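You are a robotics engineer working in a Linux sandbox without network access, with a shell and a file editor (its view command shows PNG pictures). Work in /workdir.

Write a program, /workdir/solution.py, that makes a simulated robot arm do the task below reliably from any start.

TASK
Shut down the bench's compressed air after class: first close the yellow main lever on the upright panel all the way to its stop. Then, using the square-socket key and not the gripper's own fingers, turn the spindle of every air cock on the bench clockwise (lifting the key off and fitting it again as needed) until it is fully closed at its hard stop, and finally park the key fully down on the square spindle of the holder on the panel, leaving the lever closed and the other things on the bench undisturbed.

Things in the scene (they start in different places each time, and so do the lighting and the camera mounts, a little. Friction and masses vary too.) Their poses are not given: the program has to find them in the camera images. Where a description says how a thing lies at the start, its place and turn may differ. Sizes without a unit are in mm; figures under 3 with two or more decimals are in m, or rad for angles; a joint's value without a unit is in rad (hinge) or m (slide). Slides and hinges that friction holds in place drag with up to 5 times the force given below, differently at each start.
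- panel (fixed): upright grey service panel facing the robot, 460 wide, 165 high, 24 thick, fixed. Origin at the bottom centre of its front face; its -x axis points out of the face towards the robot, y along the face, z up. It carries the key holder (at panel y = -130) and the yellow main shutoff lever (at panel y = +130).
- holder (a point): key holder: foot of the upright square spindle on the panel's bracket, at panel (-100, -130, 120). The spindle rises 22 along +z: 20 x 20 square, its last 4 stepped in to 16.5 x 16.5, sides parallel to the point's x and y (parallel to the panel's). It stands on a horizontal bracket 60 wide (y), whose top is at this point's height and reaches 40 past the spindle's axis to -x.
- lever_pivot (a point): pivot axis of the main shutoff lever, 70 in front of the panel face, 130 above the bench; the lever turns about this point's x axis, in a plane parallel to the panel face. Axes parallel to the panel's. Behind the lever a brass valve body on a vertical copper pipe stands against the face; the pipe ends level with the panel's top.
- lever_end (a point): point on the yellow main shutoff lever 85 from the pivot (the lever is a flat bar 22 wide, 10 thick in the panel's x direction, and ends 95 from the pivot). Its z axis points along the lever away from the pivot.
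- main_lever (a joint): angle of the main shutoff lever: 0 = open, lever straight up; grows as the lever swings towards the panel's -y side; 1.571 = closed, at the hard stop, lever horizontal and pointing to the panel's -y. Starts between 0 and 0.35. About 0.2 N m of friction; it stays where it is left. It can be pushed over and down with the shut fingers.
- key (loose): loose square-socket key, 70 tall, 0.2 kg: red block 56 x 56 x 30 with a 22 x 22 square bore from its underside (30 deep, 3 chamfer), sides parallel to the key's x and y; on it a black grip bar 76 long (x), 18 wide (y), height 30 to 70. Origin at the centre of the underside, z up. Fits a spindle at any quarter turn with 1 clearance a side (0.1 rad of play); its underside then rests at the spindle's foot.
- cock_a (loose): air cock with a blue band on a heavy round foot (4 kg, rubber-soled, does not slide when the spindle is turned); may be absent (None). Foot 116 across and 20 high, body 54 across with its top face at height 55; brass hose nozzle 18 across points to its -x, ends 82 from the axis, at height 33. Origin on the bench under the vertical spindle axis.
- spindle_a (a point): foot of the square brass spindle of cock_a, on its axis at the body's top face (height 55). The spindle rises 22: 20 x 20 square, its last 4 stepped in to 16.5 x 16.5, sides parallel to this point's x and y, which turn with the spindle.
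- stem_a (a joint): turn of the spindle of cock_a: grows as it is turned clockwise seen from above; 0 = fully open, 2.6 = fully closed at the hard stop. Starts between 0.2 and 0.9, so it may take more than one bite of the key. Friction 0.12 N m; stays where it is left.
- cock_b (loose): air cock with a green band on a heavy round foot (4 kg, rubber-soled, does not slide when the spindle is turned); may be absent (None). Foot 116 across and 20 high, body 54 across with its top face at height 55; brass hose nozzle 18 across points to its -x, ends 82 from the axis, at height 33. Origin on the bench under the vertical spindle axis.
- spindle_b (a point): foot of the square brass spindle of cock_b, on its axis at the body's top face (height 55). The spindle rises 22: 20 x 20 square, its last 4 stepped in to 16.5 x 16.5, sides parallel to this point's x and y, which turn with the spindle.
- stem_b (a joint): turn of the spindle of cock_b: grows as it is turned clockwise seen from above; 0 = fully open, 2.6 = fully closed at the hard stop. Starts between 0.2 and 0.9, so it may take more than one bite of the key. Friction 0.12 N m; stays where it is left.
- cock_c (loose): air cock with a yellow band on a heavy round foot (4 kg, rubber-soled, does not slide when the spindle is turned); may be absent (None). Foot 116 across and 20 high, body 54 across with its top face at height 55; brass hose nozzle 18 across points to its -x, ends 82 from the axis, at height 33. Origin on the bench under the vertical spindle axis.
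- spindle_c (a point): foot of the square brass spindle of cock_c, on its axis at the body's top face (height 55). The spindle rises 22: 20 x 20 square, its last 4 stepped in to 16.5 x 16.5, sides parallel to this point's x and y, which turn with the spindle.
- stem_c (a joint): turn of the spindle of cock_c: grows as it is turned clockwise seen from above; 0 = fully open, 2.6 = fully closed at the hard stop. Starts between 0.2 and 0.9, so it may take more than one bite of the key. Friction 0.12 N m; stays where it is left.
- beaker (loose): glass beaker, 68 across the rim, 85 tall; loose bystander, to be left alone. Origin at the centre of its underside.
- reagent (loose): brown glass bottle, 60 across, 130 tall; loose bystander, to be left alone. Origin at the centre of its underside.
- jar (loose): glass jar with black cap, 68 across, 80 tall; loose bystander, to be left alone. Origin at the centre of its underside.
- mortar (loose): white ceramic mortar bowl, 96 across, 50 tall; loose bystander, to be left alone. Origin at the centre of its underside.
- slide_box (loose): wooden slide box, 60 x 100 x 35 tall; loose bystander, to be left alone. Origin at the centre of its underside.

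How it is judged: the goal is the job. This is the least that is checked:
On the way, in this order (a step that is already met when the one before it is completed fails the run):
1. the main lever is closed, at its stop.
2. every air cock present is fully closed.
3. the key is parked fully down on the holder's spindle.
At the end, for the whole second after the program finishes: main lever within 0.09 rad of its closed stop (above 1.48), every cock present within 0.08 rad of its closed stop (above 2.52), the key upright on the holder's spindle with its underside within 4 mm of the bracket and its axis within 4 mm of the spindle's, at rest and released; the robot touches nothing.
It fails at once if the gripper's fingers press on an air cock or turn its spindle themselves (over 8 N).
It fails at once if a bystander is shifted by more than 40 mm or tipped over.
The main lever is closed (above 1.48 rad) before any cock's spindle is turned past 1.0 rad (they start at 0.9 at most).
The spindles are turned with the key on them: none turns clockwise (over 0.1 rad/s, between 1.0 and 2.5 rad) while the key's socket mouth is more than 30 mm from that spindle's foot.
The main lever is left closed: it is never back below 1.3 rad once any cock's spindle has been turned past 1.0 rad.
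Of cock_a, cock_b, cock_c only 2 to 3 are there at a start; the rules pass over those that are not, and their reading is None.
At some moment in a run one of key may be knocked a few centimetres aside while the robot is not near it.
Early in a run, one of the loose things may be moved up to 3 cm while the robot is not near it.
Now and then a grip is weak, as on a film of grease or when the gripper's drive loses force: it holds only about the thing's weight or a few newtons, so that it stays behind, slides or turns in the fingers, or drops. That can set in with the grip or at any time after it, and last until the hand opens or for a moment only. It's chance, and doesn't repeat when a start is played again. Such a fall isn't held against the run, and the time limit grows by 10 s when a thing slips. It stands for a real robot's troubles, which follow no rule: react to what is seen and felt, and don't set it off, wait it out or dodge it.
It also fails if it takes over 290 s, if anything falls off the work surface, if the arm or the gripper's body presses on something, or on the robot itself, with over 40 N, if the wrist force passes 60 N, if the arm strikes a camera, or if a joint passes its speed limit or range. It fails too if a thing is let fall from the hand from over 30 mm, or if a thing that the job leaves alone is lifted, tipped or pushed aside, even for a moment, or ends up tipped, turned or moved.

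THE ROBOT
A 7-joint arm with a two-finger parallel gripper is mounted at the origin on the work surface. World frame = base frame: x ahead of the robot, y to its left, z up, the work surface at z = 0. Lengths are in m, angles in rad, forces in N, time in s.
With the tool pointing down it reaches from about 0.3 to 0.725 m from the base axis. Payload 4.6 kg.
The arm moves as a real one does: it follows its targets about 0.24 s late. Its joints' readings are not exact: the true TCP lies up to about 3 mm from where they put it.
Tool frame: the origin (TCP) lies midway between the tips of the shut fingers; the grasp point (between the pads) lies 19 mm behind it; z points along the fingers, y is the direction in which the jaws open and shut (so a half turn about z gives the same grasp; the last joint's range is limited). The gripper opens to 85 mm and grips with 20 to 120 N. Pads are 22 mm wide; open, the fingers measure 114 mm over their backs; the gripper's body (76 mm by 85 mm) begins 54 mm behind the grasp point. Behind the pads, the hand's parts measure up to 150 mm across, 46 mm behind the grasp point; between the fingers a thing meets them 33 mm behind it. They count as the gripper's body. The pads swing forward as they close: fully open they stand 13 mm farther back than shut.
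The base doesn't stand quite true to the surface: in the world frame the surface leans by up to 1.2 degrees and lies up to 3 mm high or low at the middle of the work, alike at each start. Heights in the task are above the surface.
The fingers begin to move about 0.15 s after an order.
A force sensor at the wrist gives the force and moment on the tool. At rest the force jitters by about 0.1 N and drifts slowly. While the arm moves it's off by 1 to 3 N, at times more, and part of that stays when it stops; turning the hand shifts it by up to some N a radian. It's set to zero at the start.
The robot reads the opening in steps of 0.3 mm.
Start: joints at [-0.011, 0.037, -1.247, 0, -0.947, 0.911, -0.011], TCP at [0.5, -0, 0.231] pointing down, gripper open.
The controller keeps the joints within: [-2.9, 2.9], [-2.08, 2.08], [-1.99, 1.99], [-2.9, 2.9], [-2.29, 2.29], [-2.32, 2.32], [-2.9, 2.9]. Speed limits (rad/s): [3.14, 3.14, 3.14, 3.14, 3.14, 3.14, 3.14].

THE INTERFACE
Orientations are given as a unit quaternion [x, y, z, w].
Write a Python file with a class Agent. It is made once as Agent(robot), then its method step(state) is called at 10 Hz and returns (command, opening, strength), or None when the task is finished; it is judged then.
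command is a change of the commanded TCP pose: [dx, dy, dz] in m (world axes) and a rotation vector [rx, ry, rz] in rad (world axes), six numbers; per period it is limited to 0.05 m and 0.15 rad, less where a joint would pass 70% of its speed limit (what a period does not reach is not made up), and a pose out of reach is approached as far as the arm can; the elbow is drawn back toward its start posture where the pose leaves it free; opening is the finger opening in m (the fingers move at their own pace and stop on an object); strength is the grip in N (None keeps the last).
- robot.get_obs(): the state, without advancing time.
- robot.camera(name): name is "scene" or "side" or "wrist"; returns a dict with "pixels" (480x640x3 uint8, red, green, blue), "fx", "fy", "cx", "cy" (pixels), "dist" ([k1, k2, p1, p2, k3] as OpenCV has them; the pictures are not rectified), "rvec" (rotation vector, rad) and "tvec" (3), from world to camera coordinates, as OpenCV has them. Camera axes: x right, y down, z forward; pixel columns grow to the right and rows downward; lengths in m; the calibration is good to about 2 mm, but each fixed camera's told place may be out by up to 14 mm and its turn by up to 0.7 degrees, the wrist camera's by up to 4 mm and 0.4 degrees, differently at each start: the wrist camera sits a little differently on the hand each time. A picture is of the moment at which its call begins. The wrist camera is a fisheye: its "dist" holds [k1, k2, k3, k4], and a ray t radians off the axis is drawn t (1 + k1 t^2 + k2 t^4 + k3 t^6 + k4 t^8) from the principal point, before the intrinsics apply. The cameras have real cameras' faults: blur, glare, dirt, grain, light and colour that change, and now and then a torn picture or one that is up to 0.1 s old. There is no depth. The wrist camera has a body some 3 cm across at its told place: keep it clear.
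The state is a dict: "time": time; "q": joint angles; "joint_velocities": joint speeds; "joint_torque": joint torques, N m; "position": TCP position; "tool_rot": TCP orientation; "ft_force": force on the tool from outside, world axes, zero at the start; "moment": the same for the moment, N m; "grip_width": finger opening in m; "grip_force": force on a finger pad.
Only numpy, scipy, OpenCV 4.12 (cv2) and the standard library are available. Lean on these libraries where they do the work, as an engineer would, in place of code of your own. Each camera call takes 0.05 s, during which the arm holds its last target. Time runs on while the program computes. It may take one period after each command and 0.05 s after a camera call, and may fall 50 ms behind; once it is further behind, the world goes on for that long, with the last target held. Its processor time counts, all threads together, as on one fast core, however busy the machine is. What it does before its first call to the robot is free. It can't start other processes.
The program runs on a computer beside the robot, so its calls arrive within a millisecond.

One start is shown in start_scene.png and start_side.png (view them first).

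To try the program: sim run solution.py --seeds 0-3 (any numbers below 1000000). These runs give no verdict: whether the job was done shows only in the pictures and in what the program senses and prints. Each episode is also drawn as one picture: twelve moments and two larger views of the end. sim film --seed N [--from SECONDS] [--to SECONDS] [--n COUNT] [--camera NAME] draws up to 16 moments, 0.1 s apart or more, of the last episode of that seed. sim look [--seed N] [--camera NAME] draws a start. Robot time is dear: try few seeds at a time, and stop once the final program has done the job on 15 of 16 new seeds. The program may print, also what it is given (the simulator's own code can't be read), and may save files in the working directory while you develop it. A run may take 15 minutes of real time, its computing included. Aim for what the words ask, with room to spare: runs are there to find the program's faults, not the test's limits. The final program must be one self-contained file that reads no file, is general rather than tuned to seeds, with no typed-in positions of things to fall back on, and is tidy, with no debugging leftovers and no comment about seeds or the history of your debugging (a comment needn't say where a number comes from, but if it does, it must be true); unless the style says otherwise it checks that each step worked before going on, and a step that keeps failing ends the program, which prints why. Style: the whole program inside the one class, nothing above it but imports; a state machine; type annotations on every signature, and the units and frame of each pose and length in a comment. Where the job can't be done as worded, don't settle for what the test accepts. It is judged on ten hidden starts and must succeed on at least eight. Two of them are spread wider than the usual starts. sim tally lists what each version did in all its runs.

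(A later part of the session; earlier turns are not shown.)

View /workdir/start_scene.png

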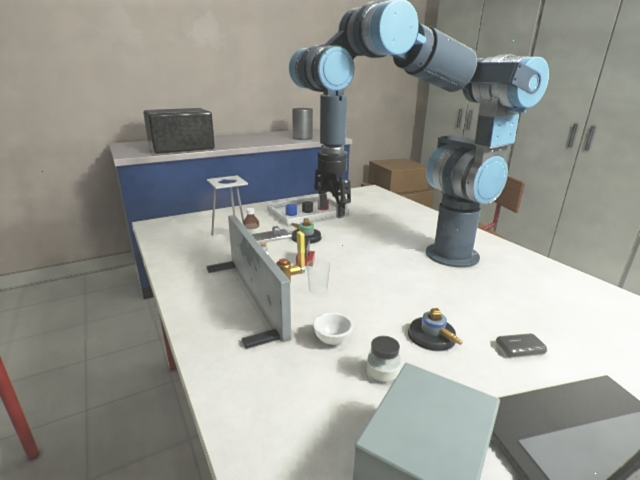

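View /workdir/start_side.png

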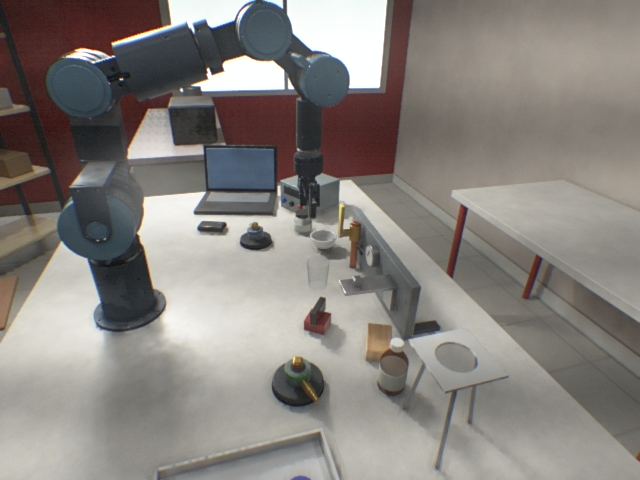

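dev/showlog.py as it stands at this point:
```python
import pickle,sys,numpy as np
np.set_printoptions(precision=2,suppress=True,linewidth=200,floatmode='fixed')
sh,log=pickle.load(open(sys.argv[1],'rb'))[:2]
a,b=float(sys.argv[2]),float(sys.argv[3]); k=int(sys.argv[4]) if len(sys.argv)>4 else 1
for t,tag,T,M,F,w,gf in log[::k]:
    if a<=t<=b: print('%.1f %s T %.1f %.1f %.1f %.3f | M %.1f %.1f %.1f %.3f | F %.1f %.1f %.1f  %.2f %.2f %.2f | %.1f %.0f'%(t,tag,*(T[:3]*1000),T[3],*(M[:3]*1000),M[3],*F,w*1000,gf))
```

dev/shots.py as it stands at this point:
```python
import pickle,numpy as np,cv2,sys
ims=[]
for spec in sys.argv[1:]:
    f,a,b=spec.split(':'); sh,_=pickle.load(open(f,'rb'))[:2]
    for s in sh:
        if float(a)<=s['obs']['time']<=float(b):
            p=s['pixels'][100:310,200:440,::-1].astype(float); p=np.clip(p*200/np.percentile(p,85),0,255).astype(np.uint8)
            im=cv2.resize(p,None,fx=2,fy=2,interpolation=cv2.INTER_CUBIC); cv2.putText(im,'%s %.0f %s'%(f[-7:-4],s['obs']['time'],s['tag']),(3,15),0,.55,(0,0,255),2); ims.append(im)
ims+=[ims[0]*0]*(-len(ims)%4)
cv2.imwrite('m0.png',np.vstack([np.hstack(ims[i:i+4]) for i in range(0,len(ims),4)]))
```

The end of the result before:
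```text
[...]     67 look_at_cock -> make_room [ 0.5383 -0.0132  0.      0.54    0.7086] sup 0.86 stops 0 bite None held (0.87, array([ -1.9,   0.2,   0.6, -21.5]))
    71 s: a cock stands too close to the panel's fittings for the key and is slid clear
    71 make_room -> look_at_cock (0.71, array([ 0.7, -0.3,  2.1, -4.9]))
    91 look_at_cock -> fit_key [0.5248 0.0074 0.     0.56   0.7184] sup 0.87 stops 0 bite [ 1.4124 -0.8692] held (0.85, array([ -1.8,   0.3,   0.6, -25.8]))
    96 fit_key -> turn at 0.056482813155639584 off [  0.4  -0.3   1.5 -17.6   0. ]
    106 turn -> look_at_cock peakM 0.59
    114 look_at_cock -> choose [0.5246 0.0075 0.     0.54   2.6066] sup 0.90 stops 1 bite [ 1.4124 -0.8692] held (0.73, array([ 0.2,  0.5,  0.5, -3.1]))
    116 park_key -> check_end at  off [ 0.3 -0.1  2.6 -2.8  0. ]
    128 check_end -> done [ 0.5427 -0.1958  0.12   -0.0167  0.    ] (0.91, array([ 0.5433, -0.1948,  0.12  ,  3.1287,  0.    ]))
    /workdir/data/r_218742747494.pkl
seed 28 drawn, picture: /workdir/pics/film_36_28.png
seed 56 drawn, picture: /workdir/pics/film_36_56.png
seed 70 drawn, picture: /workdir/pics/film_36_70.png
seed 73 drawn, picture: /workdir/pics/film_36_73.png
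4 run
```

```bash
cd /workdir; python3 dev/showlog.py data/r_218742763475.pkl 57 65 2 | cut -c1-150; sim run dev/run.py --seeds 100-107 > out.txt; cat > dev/brief.sh <<'E'
grep -E "^seed.*(ran|fail)|peaks| s: |Gave|check_end|\.pkl|Error|Trace|grasp_key -> set" $1 | cut -c1-170
E
cat out.txt | cut -c1-190
```

```text
57.1 make_room T 496.7 -63.0 88.0 0.868 | M 493.4 -59.8 88.0 0.867 | F -0.2 0.3 -1.4  0.02 -0.01 0.01 | 16.6 58
57.3 make_room T 504.4 -70.2 88.0 0.868 | M 494.3 -61.0 87.3 0.867 | F -0.0 0.0 -1.6  0.02 -0.00 0.01 | 16.6 58
57.5 make_room T 510.6 -76.0 88.0 0.868 | M 499.9 -66.0 87.8 0.867 | F 0.2 0.1 -1.8  -0.01 0.00 0.01 | 16.6 58
57.7 make_room T 511.5 -76.9 88.0 0.868 | M 506.7 -72.4 87.9 0.867 | F 0.1 1.0 -1.8  -0.02 -0.00 -0.00 | 16.6 58
57.9 make_room T 511.5 -76.9 88.0 0.868 | M 510.5 -75.9 88.0 0.867 | F 0.1 0.1 -1.8  0.00 -0.02 -0.00 | 16.6 58
58.1 make_room T 511.5 -76.9 88.0 0.868 | M 511.3 -76.7 88.0 0.867 | F 0.1 0.1 -1.6  -0.01 -0.01 0.01 | 16.6 58
58.3 make_room T 511.5 -76.9 88.0 0.868 | M 511.5 -76.8 88.0 0.867 | F 0.2 -0.0 -1.4  0.00 -0.02 0.00 | 16.6 58
58.7 make_room T 512.7 -77.9 88.0 0.868 | M 511.5 -76.9 88.0 0.867 | F 0.2 -0.0 -1.4  -0.00 -0.01 0.00 | 16.6 58
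58.9 make_room T 515.1 -79.9 88.0 0.868 | M 511.9 -77.2 88.0 0.868 | F 0.2 0.1 -1.7  0.03 0.00 0.00 | 16.6 58
59.1 make_room T 517.5 -81.9 88.0 0.868 | M 513.7 -78.7 88.0 0.867 | F -0.1 -0.2 -1.5  -0.01 -0.03 0.02 | 16.6 58
59.3 make_room T 518.7 -82.9 88.0 0.868 | M 515.9 -80.6 88.0 0.867 | F -1.9 2.0 -1.1  0.30 0.42 0.05 | 16.6 58
59.6 make_room T 521.0 -85.0 88.0 0.868 | M 516.4 -81.6 87.6 0.868 | F -7.2 5.5 0.7  1.29 1.56 0.15 | 16.6 59
59.8 make_room T 523.4 -87.0 88.0 0.868 | M 517.0 -82.6 87.3 0.869 | F -12.6 9.1 2.3  2.09 2.73 0.26 | 16.6 60
60.0 make_room T 525.8 -89.0 88.0 0.868 | M 518.0 -83.8 86.9 0.870 | F -18.7 13.1 4.3  2.88 3.97 0.37 | 16.6 66
60.2 make_room T 527.0 -90.0 88.0 0.868 | M 518.7 -84.7 86.3 0.871 | F -25.5 19.6 6.7  4.34 5.44 0.55 | 15.3 121
60.6 make_room T 527.0 -90.0 88.0 0.868 | M 519.2 -85.3 86.1 0.872 | F -26.2 21.3 4.7  4.81 5.63 0.61 | 15.3 122
60.8 make_room T 527.0 -90.0 88.0 0.868 | M 521.4 -86.6 86.1 0.870 | F -23.5 16.9 1.4  3.79 5.16 0.49 | 15.3 120
61.0 make_room T 525.8 -89.0 88.0 0.868 | M 521.4 -86.6 86.1 0.871 | F -25.3 17.7 2.8  3.94 5.56 0.51 | 15.3 120
61.2 make_room T 522.9 -86.5 88.0 0.868 | M 521.5 -86.6 86.2 0.871 | F -21.9 17.6 -2.8  3.90 4.96 0.50 | 15.3 120
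61.4 make_room T 519.6 -83.7 88.0 0.868 | M 521.1 -86.0 86.5 0.869 | F -14.8 11.0 -4.2  2.39 3.41 0.32 | 15.3 118
61.6 make_room T 517.4 -81.9 88.0 0.868 | M 520.8 -84.9 87.6 0.868 | F -5.3 3.8 -2.9  0.81 1.22 0.11 | 15.3 117
61.8 make_room T 517.1 -81.6 88.0 0.868 | M 519.8 -83.6 88.4 0.867 | F -0.1 0.1 -1.3  -0.00 -0.01 0.01 | 15.3 117
62.0 make_room T 517.1 -81.6 88.0 0.868 | M 517.8 -82.1 88.2 0.867 | F 0.4 0.0 -2.1  0.02 0.01 -0.01 | 15.3 117
62.2 make_room T 517.1 -81.6 88.0 0.868 | M 517.3 -81.7 88.1 0.867 | F 0.3 0.3 -1.7  -0.01 -0.01 0.00 | 15.3 117
62.4 make_room T 515.8 -81.6 88.0 0.868 | M 517.2 -81.6 88.0 0.867 | F 0.2 0.2 -1.5  -0.01 -0.01 0.02 | 15.3 117
62.6 make_room T 507.4 -81.9 88.0 0.868 | M 516.8 -81.5 88.0 0.867 | F 0.4 0.0 -1.3  -0.02 -0.04 0.01 | 15.3 117
62.8 make_room T 496.8 -82.3 88.0 0.868 | M 512.3 -81.3 88.0 0.868 | F 0.1 0.6 -1.5  0.00 -0.05 -0.01 | 15.3 117
63.0 make_room T 492.1 -82.4 88.0 0.868 | M 503.2 -81.8 88.1 0.868 | F -0.1 -0.1 -1.9  -0.01 -0.01 -0.01 | 15.3 117
63.2 make_room T 492.1 -82.4 88.0 0.868 | M 495.4 -82.2 88.1 0.867 | F -0.2 0.5 -1.7  -0.02 0.00 0.01 | 15.3 117
63.4 make_room T 492.1 -82.4 88.0 0.868 | M 492.8 -82.4 88.0 0.867 | F 0.4 0.1 -1.5  0.01 -0.00 -0.00 | 15.3 117
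63.6 make_room T 492.1 -82.4 88.0 0.868 | M 492.3 -82.4 88.0 0.867 | F 0.3 0.3 -1.4  0.01 -0.00 0.03 | 15.3 117
63.8 make_room T 492.1 -82.4 90.2 0.868 | M 492.2 -82.4 88.0 0.867 | F 0.2 0.2 -1.4  -0.02 -0.01 0.01 | 15.3 117
64.0 make_room T 492.1 -82.4 96.5 0.868 | M 492.1 -82.4 88.3 0.867 | F 0.4 0.3 -1.8  0.00 -0.04 -0.00 | 15.3 117
64.2 make_room T 492.1 -82.4 106.6 0.868 | M 491.9 -82.4 92.3 0.867 | F 0.4 0.5 -2.4  -0.00 -0.01 0.02 | 15.3 117
64.4 make_room T 492.1 -82.4 119.8 0.868 | M 492.1 -82.5 100.3 0.867 | F -0.3 0.6 -2.5  0.00 -0.01 0.02 | 15.3 117
64.6 make_room T 492.1 -82.4 135.3 0.868 | M 492.1 -82.6 111.6 0.867 | F -0.5 0.3 -2.0  -0.01 0.01 0.00 | 15.3 117
64.8 make_room T 492.1 -82.4 152.2 0.868 | M 492.2 -82.7 125.6 0.867 | F -0.3 -0.3 -2.0  -0.02 -0.00 0.01 | 15.3 117
65.0 make_room T 492.1 -82.4 169.3 0.868 | M 492.2 -82.7 141.5 0.867 | F 0.1 1.0 -1.6  -0.00 -0.01 0.01 | 15.3 117
seed 100: ran (89.67 s, 14.22 s of it while the program computed)
  peaks (forces smoothed over 0.04 s; joint_speed as a share of its limit): {'wrist_N': 23.23, 'joint_speed': 0.49}
  printed:
    0 survey -> close_lever [ 0.6976  0.0024  0.     -0.0163  0.2304] calib [ 0.0018  0.0026 -0.0007  0.0004 -0.0033  0.0107 -0.0041  0.001   0.0015] cocks [[-0.269, 0.077], [-0.209, -0.373]
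    14 close_lever -> find_key 1.559
    29 find_key -> grasp_key [ 0.5593 -0.1111  0.      3.0716  0.    ] (0.95, array([ 0.5593, -0.1111,  0.    ,  3.0716,  0.    ]))
    44 s: the key moved, or the way to it was not free
    33 grasp_key -> find_key [0. 0. 0.] [0. 0. 0. 0.]
    44 find_key -> grasp_key [ 0.5591 -0.1117  0.      3.0635  0.    ] (0.95, array([ 0.5591, -0.1117,  0.    ,  3.0635,  0.    ]))
    59 s: the key moved, or the way to it was not free
    47 grasp_key -> find_key [0. 0. 0.] [0. 0. 0. 0.]
    59 find_key -> grasp_key [ 0.5592 -0.1113  0.      3.0683  0.    ] (0.96, array([ 0.5592, -0.1113,  0.    ,  3.0683,  0.    ]))
    74 s: the key moved, or the way to it was not free
    62 grasp_key -> find_key [0. 0. 0.] [0. 0. 0. 0.]
    74 find_key -> grasp_key [ 0.5592 -0.1115  0.      3.061   0.    ] (0.95, array([ 0.5592, -0.1115,  0.    ,  3.061 ,  0.    ]))
    88 s: the key moved, or the way to it was not free
    Gave up in state grasp_key at 88 s: the key moved, or the way to it was not free, 4 times
    /workdir/data/r_218923363256.pkl
seed 101: ran (155.24 s, 4.29 s of it while the program computed)
  peaks (forces smoothed over 0.04 s; joint_speed as a share of its limit): {'wrist_N': 33.04, 'joint_speed': 0.49}
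  printed:
    0 survey -> close_lever [ 0.7145  0.0019  0.     -0.099   0.2196] calib [ 0.0021  0.0018 -0.0015 -0.0019 -0.0024  0.0022 -0.0036  0.0017  0.002 ] cocks [[-0.17, -0.247], [-0.341, -0.327]
    14 close_lever -> find_key 1.532
    34 s: the key is not standing where it was expected
    30 find_key -> find_key [0.3353 0.4109 0.     2.2291 0.    ] (0.12, array([0.3875, 0.3912, 0.    , 2.1524, 0.    ]))
    51 find_key -> grasp_key [0.3369 0.4092 0.     2.2376 0.    ] (0.85, array([0.3369, 0.4092, 0.    , 2.2376, 0.    ]))
    57 grasp_key -> choose [ 0.     0.    -0.046] [-0.0017  0.0005 -0.0506 -0.0062]
    72 look_at_cock -> fit_key [0.4313 0.1879 0.     5.8    0.7835] sup 0.93 stops 0 bite [ 1.8749 -0.3416] held (0.91, array([-1. , -0. , -0.7, -7.7]))
    74 fit_key -> turn at 0.05737313006924838 off [ 0.4  0.2  2.4 -0.1  0. ]
    83 turn -> look_at_cock peakM 0.72
    92 look_at_cock -> choose [0.4315 0.188  0.     5.8    2.6244] sup 0.91 stops 1 bite [ 1.8749 -0.3416] held (0.86, array([ -0.4,  -0.1,  -2.1, -17.1]))
    94 look_at_cock -> fit_key [ 0.521  -0.2267  0.      3.16    0.7793] sup 0.90 stops 0 bite [ 0.8099 -1.4108] held (0.79, array([ 1. , -0.1, -1. , 31.1]))
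    97 fit_key -> turn at 0.06082000303071332 off [ 0.3 -0.1  5.8  0.1  0. ]
    106 turn -> look_at_cock peakM 0.72
    114 look_at_cock -> choose [ 0.5211 -0.2267  0.      3.18    2.6091] sup 0.94 stops 1 bite [ 0.8099 -1.4108] held (0.77, array([ 1. , -0.1, -0.9, 26.7]))
    116 look_at_cock -> fit_key [ 0.3432 -0.2901  0.      3.06    0.3662] sup 0.91 stops 0 bite [ 1.123  -1.5108] held (0.84, array([ 0.8, -0.1, -1.6, 30. ]))
    118 fit_key -> turn at 0.05960909074384384 off [ 0.1 -0.2  4.6 -2.   0. ]
    127 turn -> look_at_cock peakM 0.57
    136 look_at_cock -> choose [ 0.3433 -0.2898  0.      3.08    2.6026] sup 0.91 stops 1 bite [ 1.123  -1.5108] held (0.88, array([ 1. , -0.1, -1.1, 23.8]))
    138 park_key -> check_end at  off [ 0.1 -0.1  5.9 -2.4  0. ]
    150 check_end -> done [ 0.6022 -0.1187  0.12   -1.6698  0.    ] (0.8, array([ 0.6028, -0.1177,  0.12  ,  1.4749,  0.    ]))
    /workdir/data/r_218923300029.pkl
seed 102: ran (156.26 s, 4.21 s of it while the program computed)
  peaks (forces smoothed over 0.04 s; joint_speed as a share of its limit): {'wrist_N': 29.53, 'joint_speed': 0.49}
  printed:
    0 survey -> close_lever [0.6863 0.0478 0.     0.0343 0.0323] calib [ 0.0018 -0.0018 -0.0004 -0.0005 -0.0022  0.0041 -0.0053  0.0048 -0.0001] cocks [[-0.103, 0.04], [-0.138, -0.246], [-0.
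    14 close_lever -> find_key 1.535
    29 find_key -> grasp_key [ 0.4296 -0.2212  0.      0.8032  0.    ] (0.89, array([ 0.4296, -0.2212,  0.    ,  0.8032,  0.    ]))
    34 grasp_key -> choose [ 0.     0.    -0.054] [-0.0018  0.0006 -0.0565  0.0058]
    46 look_at_cock -> fit_key [ 0.5563 -0.2036  0.      3.36    0.7146] sup 0.88 stops 0 bite [ 1.0746 -1.2108] held (0.75, array([ 0. ,  0.1, -0.1,  0.5]))
    48 fit_key -> turn at 0.056920647197915474 off [ 0.6 -0.2  1.9 -0.   0. ]
    57 turn -> look_at_cock peakM 0.74
    65 look_at_cock -> choose [ 0.5568 -0.2035  0.      3.36    2.5954] sup 0.81 stops 1 bite [ 1.0746 -1.2108] held (0.71, array([ 0.2,  0.1,  0.8, -3.3]))
    68 look_at_cock -> make_room [0.5817 0.083  0.     1.7    0.2573] sup 0.74 stops 0 bite None held (0.73, array([-0.8,  0.2,  0.4, -8.6]))
    72 s: a cock stands too close to the panel's fittings for the key and is slid clear
    72 make_room -> look_at_cock (0.4, array([   2.4,   -0.3,    3.1, -185.8]))
    90 look_at_cock -> fit_key [0.5943 0.0369 0.     1.7    0.2544] sup 0.82 stops 0 bite [ 1.4456 -1.3   ] held (0.78, array([-0.5,  0.1,  0.5,  2.7]))
    92 fit_key -> turn at 0.05636651154482739 off [0.3 0.5 1.4 0.2 0. ]
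    102 turn -> look_at_cock peakM 0.74
    111 look_at_cock -> choose [0.5947 0.0371 0.     1.68   2.593 ] sup 0.82 stops 1 bite [ 1.4456 -1.3   ] held (0.73, array([ 0.1,  0.1,  1.1, -0.5]))
    112 look_at_cock -> fit_key [0.5024 0.2069 0.     3.96   0.6017] sup 0.81 stops 0 bite [ 1.7875 -0.6108] held (0.71, array([ -0.8,  -0.1,   1.9, -13.5]))
    117 fit_key -> turn at 0.054567875211874235 off [ 0.2  0.6 -0.4 -6.9  0. ]
    126 turn -> look_at_cock peakM 0.77
    135 look_at_cock -> choose [0.5028 0.2071 0.     3.98   2.6348] sup 0.82 stops 1 bite [ 1.7875 -0.6108] held (0.74, array([ 0.2,  0.1,  0.6, -3.3]))
    138 park_key -> check_end at  off [ 0.4 -0.   1.8 -0.1  0. ]
    151 check_end -> done [ 0.5914 -0.0859  0.12    0.0343  0.    ] (0.9, array([ 0.5905, -0.0846,  0.12  ,  0.0412,  0.    ]))
    /workdir/data/r_218923301366.pkl
seed 103: ran (122.83 s, 2.83 s of it while the program computed)
  peaks (forces smoothed over 0.04 s; joint_speed as a share of its limit): {'wrist_N': 35.66, 'joint_speed': 0.49}
  printed:
    0 survey -> close_lever [ 0.6226  0.0127  0.     -0.0245  0.0305] calib [ 0.0039  0.0013 -0.0006 -0.0022 -0.0034  0.0069 -0.0075  0.0044  0.0009] cocks [[-0.148, -0.23], [-0.251, 0.258]]
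    14 close_lever -> find_key 1.542
    29 find_key -> grasp_key [ 0.3519 -0.3479  0.      0.2767  0.    ] (0.89, array([ 0.3519, -0.3479,  0.    ,  0.2767,  0.    ]))
    41 s: the key moved, or the way to it was not free
    34 grasp_key -> find_key [0. 0. 0.] [0. 0. 0. 0.]
    41 find_key -> grasp_key [ 0.3312 -0.2886  0.      0.2806  0.    ] (0.89, array([ 0.3312, -0.2886,  0.    ,  0.2806,  0.    ]))
    44 grasp_key -> choose [ 0.     0.    -0.046] [-0.0014  0.0002 -0.0497  0.0025]
    57 look_at_cock -> fit_key [ 0.4689 -0.2138  0.      1.74    0.33  ] sup 0.91 stops 0 bite [ 1.41 -1.26] held (0.79, array([0.3, 0. , 1.4, 8.3]))
    59 fit_key -> turn at 0.05692529914360914 off [ 0.3 -0.2  1.9  3.9  0. ]
    68 turn -> look_at_cock peakM 0.49
    77 look_at_cock -> choose [ 0.4689 -0.2138  0.      1.74    2.6066] sup 0.89 stops 1 bite [ 1.41 -1.26] held (0.9, array([ 0.2,  0.1,  0.8, -2.1]))
    79 look_at_cock -> fit_key [0.3772 0.2772 0.     0.7    0.3487] sup 0.89 stops 0 bite [ 1.9221 -0.7292] held (0.67, array([ 0.1,  0.3,  1.8, -2. ]))
    83 fit_key -> turn at 0.05490905370511895 off [ 0.3  0.2 -0.1 -0.1  0. ]
    93 turn -> look_at_cock peakM 0.54
    102 look_at_cock -> choose [0.3771 0.2775 0.     0.7    2.6227] sup 0.93 stops 1 bite [ 1.9221 -0.7292] held (0.87, array([0.2, 0.1, 1. , 3.7]))
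    104 park_key -> check_end at  off [ 0.2 -0.3  2.1 -0.1  0. ]
    118 check_end -> done [ 0.5196 -0.1155  0.12   -0.0245  0.    ] (0.86, array([ 0.5195, -0.1145,  0.12  ,  3.1072,  0.    ]))
    /workdir/data/r_218923354927.pkl
seed 104: ran (258.25 s, 6.8 s of it while the program computed)
  peaks (forces smoothed over 0.04 s; joint_speed as a share of its limit): {'wrist_N': 31.86, 'joint_speed': 0.49}
  printed:
    0 survey -> close_lever [ 0.6641 -0.0439  0.      0.0546  0.0662] calib [ 0.0009  0.0012 -0.0018 -0.0017 -0.0019  0.0054 -0.0053  0.0018  0.0021] cocks [[-0.087, 0.04], [-0.151, -0.213],
    14 close_lever -> find_key 1.544
    30 find_key -> grasp_key [0.3836 0.4206 0.     2.5154 0.    ] (0.82, array([0.3836, 0.4206, 0.    , 2.5154, 0.    ]))
    35 grasp_key -> choose [-0.     0.    -0.054] [-0.0033  0.0004 -0.0587 -0.0485]
    47 look_at_cock -> fit_key [0.5009 0.2146 0.     4.4    0.2352] sup 0.86 stops 0 bite [ 1.0232 -1.7416] held (0.9, array([ 0.2,  0.2, -0.1, 17.6]))
    70 s: the key did not go onto the spindle
    51 fit_key -> look_at_cock at 0.15818258791416406 off [ 0.2 -0.  -8.8 -0.2  0. ]
    72 s: the key shifted in the fingers
    70 look_at_cock -> set_down [0.5008 0.2146 0.     4.4    0.2333] sup 0.88 stops 0 bite [ 1.0232 -1.7416] held (0.9, array([-0.1,  0.3,  9.4, 11.7]))
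    72 set_down -> find_key 
    82 find_key -> grasp_key [0.3469 0.0518 0.     1.6102 0.    ] (0.89, array([0.3469, 0.0518, 0.    , 1.6102, 0.    ]))
    86 grasp_key -> choose [ 0.     0.    -0.054] [-0.0034  0.0002 -0.0578 -0.0295]
    98 look_at_cock -> fit_key [0.5009 0.2147 0.     4.4    0.2309] sup 0.88 stops 0 bite [ 1.0275 -1.7416] held (0.9, array([-0.3,  0.1, -0.9,  3.5]))
    100 fit_key -> turn at 0.05632219326240417 off [ 0.3  0.2  1.3 -0.2  0. ]
    110 turn -> look_at_cock peakM 0.46
    119 look_at_cock -> choose [0.5006 0.215  0.     4.42   2.6161] sup 0.91 stops 1 bite [ 1.0275 -1.7416] held (0.81, array([ -0.8,   0.1,  -0.8, -17.1]))
    124 s: the key shifted in the fingers
    121 look_at_cock -> set_down [ 0.5753 -0.0096  0.      4.32    0.1371] sup 0.77 stops 0 bite [ 1.0275 -1.7416] held (0.79, array([ 1.7,  0.4,  0.4, 65.7]))
    124 set_down -> find_key 
    133 find_key -> grasp_key [ 0.3469 -0.0483  0.      1.1874  0.    ] (0.89, array([ 0.3469, -0.0483,  0.    ,  1.1874,  0.    ]))
    136 grasp_key -> choose [ 0.     0.    -0.054] [-0.0013  0.0003 -0.0567  0.0124]
    147 look_at_cock -> make_room [ 0.5754 -0.0096  0.      4.32    0.1427] sup 0.78 stops 0 bite None held (0.81, array([-0.6,  0.1, -0.4, 13.1]))
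    149 s: a cock stands too close to the panel's fittings for the key and is slid clear
    149 make_room -> look_at_cock (0.47, array([  -2.9,   -0.5,   -5.3, -121.5]))
    170 look_at_cock -> fit_key [ 0.5797 -0.0561  0.      1.58    0.5477] sup 0.88 stops 0 bite [ 1.0323 -1.42  ] held (0.82, array([-0.5,  0.1, -0.8,  2. ]))
    172 fit_key -> turn at 0.057754724528432756 off [ 0.4  0.   2.8 -0.2  0. ]
    181 turn -> look_at_cock peakM 0.47
    190 look_at_cock -> choose [ 0.5797 -0.056   0.      1.6     2.5954] sup 0.92 stops 1 bite [ 1.0323 -1.42  ] held (0.8, array([ -2.4,   0. ,  -1.4, -37.4]))
    191 look_at_cock -> fit_key [ 0.525  -0.2652  0.      5.86    0.8819] sup 0.86 stops 0 bite [ 0.2657 -1.8524] held (0.82, array([-0.3,  0.1, -1.3, -3.9]))
    195 fit_key -> turn at 0.058292082562561305 off [ 0.5 -0.3  3.3 -1.5  0. ]
    204 turn -> look_at_cock peakM 0.67
    212 look_at_cock -> choose [ 0.525  -0.265   0.      5.82    2.5721] sup 0.90 stops 1 bite [ 0.2657 -1.8524] held (0.84, array([ -2.3,  -0.1,  -1.4, -35.7]))
    215 s: the key shifted in the fingers
    213 park_key -> set_down at  off [ 0.5 -0.3  3.3 -1.5  0. ]
    215 set_down -> find_key 
    224 find_key -> grasp_key [ 0.3434 -0.0646  0.      1.6313  0.    ] (0.88, array([ 0.3434, -0.0646,  0.    ,  1.6313,  0.    ]))
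    229 grasp_key -> choose [-0.     0.    -0.054] [-0.0017  0.0006 -0.0609 -0.0608]
    241 park_key -> check_end at  off [0.3 0.2 3.3 0.6 0. ]
    254 check_end -> done [ 0.572  -0.1803  0.12   -1.5162  0.    ] (0.88, array([ 0.573 , -0.1806,  0.12  ,  1.6276,  0.    ]))
    /workdir/data/r_219008493537.pkl
seed 105: ran (138.11 s, 3.16 s of it while the program computed)
  peaks (forces smoothed over 0.04 s; joint_speed as a share of its limit): {'wrist_N': 28.56, 'joint_speed': 0.53}
  printed:
    0 survey -> close_lever [0.7124 0.0104 0.     0.0768 0.2507] calib [ 0.0058 -0.0008 -0.002  -0.0002 -0.0045 -0.0005 -0.0079 -0.0001  0.0017] cocks [[-0.344, -0.328], [-0.278, -0.077], [-
    14 close_lever -> find_key 1.531
    29 find_key -> grasp_key [0.4868 0.1755 0.     1.5879 0.    ] (0.89, array([0.4868, 0.1755, 0.    , 1.5879, 0.    ]))
    33 grasp_key -> choose [ 0.     0.    -0.046] [-0.0034  0.0008 -0.0474 -0.0186]
    47 look_at_cock -> fit_key [0.3614 0.2269 0.     4.52   0.4343] sup 0.88 stops 0 bite [ 2.5149 -0.0508] held (0.83, array([-0.4,  0.1, -0.7, -5.7]))
    48 fit_key -> turn at 0.05433540232882424 off [ 0.2  0.2 -0.7 -0.1  0. ]
    59 turn -> look_at_cock peakM 0.65
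    68 look_at_cock -> choose [0.3611 0.2274 0.     4.54   2.6192] sup 0.85 stops 1 bite [ 2.5149 -0.0508] held (0.88, array([ 1.4, -0.2, -1.7, 30.8]))
    69 look_at_cock -> fit_key [ 0.4408 -0.0879  0.      1.58    0.3639] sup 0.88 stops 0 bite [ 1.2161 -1.42  ] held (0.79, array([ 1.5, -0.2, -1. , 31.3]))
    72 fit_key -> turn at 0.055426970239349393 off [ 0.3 -0.   0.4 -2.1  0. ]
    82 turn -> look_at_cock peakM 0.65
    91 look_at_cock -> choose [ 0.4409 -0.0878  0.      1.58    2.5891] sup 0.87 stops 1 bite [ 1.2161 -1.42  ] held (0.88, array([ 1.4, -0.2, -2. , 27.8]))
    92 look_at_cock -> fit_key [ 0.3948 -0.3438  0.      4.88    0.4715] sup 0.88 stops 0 bite [ 1.2669 -1.2616] held (0.83, array([ 1.5, -0.2, -1.5, 31.7]))
    95 fit_key -> turn at 0.05577950160552171 off [ 0.3 -0.2  0.8 -2.1  0. ]
    106 turn -> look_at_cock peakM 0.81
    115 look_at_cock -> choose [ 0.3951 -0.3432  0.      4.88    2.606 ] sup 0.92 stops 1 bite [ 1.2669 -1.2616] held (0.87, array([ 1.5, -0.2, -1.7, 28.3]))
    117 park_key -> check_end at  off [ 0.3 -1.2  2.1 -0.   1. ]
    133 check_end -> done [ 0.6238 -0.1287  0.12   -1.494   0.    ] (0.85, array([ 0.6245, -0.1279,  0.12  ,  1.6467,  0.    ]))
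    /workdir/data/r_219030032881.pkl
seed 106: ran (112.47 s, 2.73 s of it while the program computed)
  peaks (forces smoothed over 0.04 s; joint_speed as a share of its limit): {'wrist_N': 30.45, 'joint_speed': 0.49}
  printed:
    0 survey -> close_lever [ 0.7124 -0.0082  0.      0.0556  0.21  ] calib [ 0.0035  0.     -0.0018  0.0006 -0.009   0.0053 -0.0062  0.0008  0.0018] cocks [[-0.29, -0.183], [-0.27, 0.277]]
    14 close_lever -> find_key 1.541
    29 find_key -> grasp_key [ 0.4255 -0.0853  0.      3.0588  0.    ] (0.9, array([ 0.4255, -0.0853,  0.    ,  3.0588,  0.    ]))
    32 grasp_key -> choose [-0.     0.    -0.046] [-0.0008  0.0005 -0.0491 -0.0006]
    45 look_at_cock -> fit_key [ 0.4329 -0.2075  0.      5.1     0.754 ] sup 0.93 stops 0 bite [ 1.2045 -1.0416] held (0.85, array([-0.5,  0.2,  2. , 11.3]))
    47 fit_key -> turn at 0.05595144296381793 off [ 0.5 -0.3  1.   4.9  0. ]
    57 turn -> look_at_cock peakM 0.51
    65 look_at_cock -> choose [ 0.4329 -0.2071  0.      5.08    2.62  ] sup 0.94 stops 1 bite [ 1.2045 -1.0416] held (0.86, array([-0. ,  0.1,  0.2,  1.2]))
    67 look_at_cock -> fit_key [0.4272 0.2534 0.     1.52   0.4936] sup 0.90 stops 0 bite [ 1.0264 -1.48  ] held (0.85, array([ -0.9,   0.3,   0.2, -32.5]))
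    71 fit_key -> turn at 0.05436162203609553 off [ 0.3  0.2 -0.6 -0.2  0. ]
    81 turn -> look_at_cock peakM 0.85
    91 look_at_cock -> choose [0.4273 0.2532 0.     1.52   2.6002] sup 0.87 stops 1 bite [ 1.0264 -1.48  ] held (0.85, array([ 0. ,  0.1, -0.1,  1.5]))
    93 park_key -> check_end at  off [ 0.1 -0.   2.3  0.9  0. ]
    107 check_end -> done [ 0.6199 -0.1448  0.12    0.0556  0.    ] (0.87, array([ 0.6189, -0.1455,  0.12  ,  0.0522,  0.    ]))
    /workdir/data/r_219051776309.pkl
seed 107: ran (173.36 s, 3.56 s of it while the program computed)
  peaks (forces smoothed over 0.04 s; joint_speed as a share of its limit): {'wrist_N': 31.49, 'joint_speed': 0.49}
  printed:
    0 survey -> close_lever [ 0.6067 -0.0317  0.      0.0147  0.283 ] calib [ 0.0023 -0.0003 -0.0005  0.0011 -0.0042  0.0018  0.0013 -0.0019  0.0003] cocks [[-0.134, 0.175], [-0.056, 0.316]]
    14 close_lever -> find_key 1.585
    29 find_key -> grasp_key [ 0.4205 -0.2178  0.      2.1766  0.    ] (0.88, array([ 0.4205, -0.2178,  0.    ,  2.1766,  0.    ]))
    32 grasp_key -> set_down [-0.     0.    -0.046] [-0.0009 -0.0001 -0.047   0.0081]
    49 set_down -> find_key 
    58 find_key -> grasp_key [ 0.35   -0.0271  0.      1.638   0.    ] (0.92, array([ 0.35  , -0.0271,  0.    ,  1.638 ,  0.    ]))
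    62 grasp_key -> choose [-0.     0.    -0.046] [-0.0007 -0.0002 -0.0488  0.0103]
    73 look_at_cock -> fit_key [0.4702 0.1419 0.     4.42   0.8212] sup 0.91 stops 0 bite [ 2.028  -0.1508] held (0.83, array([ 0.4, -0. ,  0.5, -6.9]))
    78 fit_key -> turn at 0.0471277513412358 off [ 1.1 -1.5 -7.9 13.3  0. ]
    96 turn -> look_at_cock peakM 0.57
    105 s: the key shifted in the fingers
    104 look_at_cock -> set_down [0.47   0.1419 0.     4.44   2.6284] sup 0.90 stops 1 bite [ 2.028  -0.1508] held (0.7, array([ 3. ,  0.1,  5.9, 31.4]))
    105 set_down -> find_key 
    115 find_key -> grasp_key [ 0.3518 -0.0254  0.      0.2076  0.    ] (0.91, array([ 0.3518, -0.0254,  0.    ,  0.2076,  0.    ]))
    118 grasp_key -> choose [ 0.     0.    -0.046] [-0.0011 -0.0004 -0.0482  0.0031]
    131 look_at_cock -> fit_key [0.5471 0.2833 0.     5.5    0.7049] sup 0.87 stops 0 bite [ 1.6535 -0.6416] held (0.77, array([ -0.1,   0.1,   0.2, -15.3]))
    134 fit_key -> turn at 0.05341274084803525 off [ 0.2  0.2 -1.6 -0.2  0. ]
    144 turn -> look_at_cock peakM 0.57
    153 look_at_cock -> choose [0.5468 0.2832 0.     5.5    2.6093] sup 0.92 stops 1 bite [ 1.6535 -0.6416] held (0.87, array([-0.3,  0.2, -0.8, -2.2]))
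    154 park_key -> check_end at  off [ 0.4 -0.1  2.9 -0.2  0. ]
    168 check_end -> done [ 0.5083 -0.1627  0.12    0.0147  0.    ] (0.92, array([ 0.5082, -0.1621,  0.12  ,  0.0244,  0.    ]))
    /workdir/data/r_219054361482.pkl
seed 100 drawn, picture: /workdir/pics/film_44_100.png
seed 101 drawn, picture: /workdir/pics/film_44_101.png
seed 102 drawn, picture: /workdir/pics/film_44_102.png
seed 103 drawn, picture: /workdir/pics/film_44_103.png
seed 104 drawn, picture: /workdir/pics/film_44_104.png
seed 105 drawn, picture: /workdir/pics/film_44_105.png
seed 106 drawn, picture: /workdir/pics/film_44_106.png
seed 107 drawn, picture: /workdir/pics/film_44_107.png
8 run
```

```bash
cd /workdir; python3 dev/showlog.py data/r_218923363256.pkl 33 45 3 | cut -c1-150; python3 dev/shots.py data/r_218923363256.pkl:30:45 data/r_218923300029.pkl:30:36 data/r_219008493537.pkl:140:172
```

View /workdir/m0.png

```text
36.2 grasp_key T 446.1 -105.2 225.0 -0.016 | M 446.7 -105.4 197.2 -0.016 | F -0.5 -0.1 -0.4  0.01 -0.00 -0.00 | 30.0 0
36.5 grasp_key T 480.4 -106.8 225.0 -0.037 | M 447.7 -105.6 220.8 -0.017 | F 0.3 -0.3 0.8  -0.00 -0.00 0.00 | 30.0 0
36.8 grasp_key T 530.0 -109.1 225.0 -0.067 | M 478.5 -106.4 224.9 -0.035 | F -0.1 -0.1 0.8  -0.01 0.05 -0.02 | 30.0 0
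37.1 grasp_key T 534.4 -109.3 225.0 -0.070 | M 522.8 -109.1 224.9 -0.063 | F 0.1 0.5 0.6  0.01 0.08 0.01 | 30.0 0
37.4 grasp_key T 534.4 -109.3 225.0 -0.070 | M 533.4 -109.4 225.0 -0.070 | F -0.2 0.2 0.2  0.00 0.13 0.01 | 30.0 0
37.7 grasp_key T 534.4 -109.3 223.6 -0.070 | M 534.3 -109.3 225.0 -0.070 | F -0.3 0.2 0.4  0.02 0.13 -0.00 | 30.0 0
38.0 grasp_key T 534.4 -109.3 216.3 -0.070 | M 534.4 -109.3 223.3 -0.070 | F -0.3 0.7 0.4  0.02 0.12 -0.01 | 30.0 0
38.3 grasp_key T 534.4 -109.3 203.5 -0.070 | M 534.4 -109.3 216.5 -0.071 | F -0.6 0.4 0.7  0.01 0.14 -0.02 | 30.0 0
38.6 grasp_key T 534.4 -109.3 186.2 -0.070 | M 534.5 -109.2 204.4 -0.070 | F -0.4 0.3 0.1  -0.01 0.13 -0.01 | 30.0 0
38.9 grasp_key T 534.4 -109.3 165.9 -0.070 | M 534.5 -109.2 187.8 -0.070 | F 0.0 -0.1 0.4  0.02 0.14 -0.01 | 30.0 0
39.2 grasp_key T 534.4 -109.3 144.4 -0.070 | M 534.6 -109.1 168.1 -0.070 | F 0.1 0.2 -0.3  0.02 0.15 0.01 | 30.0 0
39.5 grasp_key T 534.4 -109.3 123.5 -0.070 | M 534.6 -109.2 146.6 -0.070 | F -0.3 -0.4 0.2  0.01 0.16 -0.01 | 30.0 0
39.8 grasp_key T 534.4 -109.3 105.0 -0.070 | M 534.5 -109.3 125.6 -0.070 | F -0.4 0.1 0.6  0.01 0.13 -0.01 | 30.0 0
40.1 grasp_key T 534.4 -109.3 90.6 -0.070 | M 534.5 -109.3 107.0 -0.070 | F -0.1 -0.0 -0.0  0.00 0.14 -0.00 | 30.0 0
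40.4 grasp_key T 534.4 -109.3 81.4 -0.070 | M 534.5 -109.3 92.2 -0.070 | F -0.4 -0.1 0.3  0.02 0.16 -0.01 | 30.0 0
40.7 grasp_key T 534.4 -109.3 78.2 -0.070 | M 534.5 -109.3 82.6 -0.070 | F -0.3 0.6 0.5  0.00 0.14 0.01 | 30.0 0
41.0 grasp_key T 534.4 -109.3 78.2 -0.070 | M 534.4 -109.3 78.7 -0.070 | F 0.2 0.1 0.4  0.02 0.14 -0.02 | 30.0 0
41.3 grasp_key T 534.4 -109.3 78.2 -0.070 | M 534.5 -109.3 78.3 -0.070 | F 0.0 0.3 0.3  0.00 0.13 -0.00 | 30.0 0
41.8 grasp_key T 534.4 -109.3 81.5 -0.070 | M 534.6 -109.4 78.1 -0.070 | F -0.0 0.2 0.5  0.02 0.14 -0.01 | 30.0 0
42.1 grasp_key T 534.4 -109.3 97.8 -0.070 | M 534.4 -109.3 81.0 -0.070 | F -0.3 -0.2 0.1  0.01 0.16 0.01 | 30.0 0
42.4 grasp_key T 534.4 -109.3 124.8 -0.070 | M 534.5 -109.3 96.7 -0.070 | F -0.5 0.4 0.2  0.02 0.14 0.01 | 30.0 0
42.7 grasp_key T 534.4 -109.3 157.1 -0.070 | M 534.6 -109.2 122.5 -0.071 | F 0.4 -0.4 -0.5  0.02 0.13 -0.03 | 30.0 0
43.0 grasp_key T 534.4 -109.3 188.3 -0.070 | M 534.6 -109.5 154.0 -0.071 | F -0.0 -0.1 0.5  0.00 0.14 0.01 | 30.0 0
43.3 grasp_key T 534.4 -109.3 212.2 -0.070 | M 534.6 -109.4 185.0 -0.070 | F 0.2 0.2 0.5  0.02 0.14 0.01 | 30.0 0
43.6 grasp_key T 534.4 -109.3 224.2 -0.070 | M 534.6 -109.3 209.7 -0.070 | F 0.0 -0.1 0.0  0.01 0.14 0.00 | 30.0 0
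43.9 grasp_key T 534.4 -109.3 225.0 -0.070 | M 534.5 -109.3 222.5 -0.070 | F -0.2 -0.1 0.6  0.01 0.14 -0.02 | 30.0 0
44.2 grasp_key T 534.4 -109.3 225.0 -0.070 | M 534.4 -109.3 224.7 -0.070 | F -0.1 -0.0 0.2  0.01 0.13 0.01 | 30.0 0
44.5 find_key T 518.9 -107.9 220.9 -0.070 | M 534.3 -109.3 224.9 -0.070 | F -0.0 -0.1 0.2  -0.00 0.13 0.01 | 30.0 0
44.8 find_key T 456.8 -102.0 204.5 -0.070 | M 518.5 -107.3 220.8 -0.070 | F -0.1 -0.0 0.7  0.00 0.09 -0.01 | 40.1 0
```

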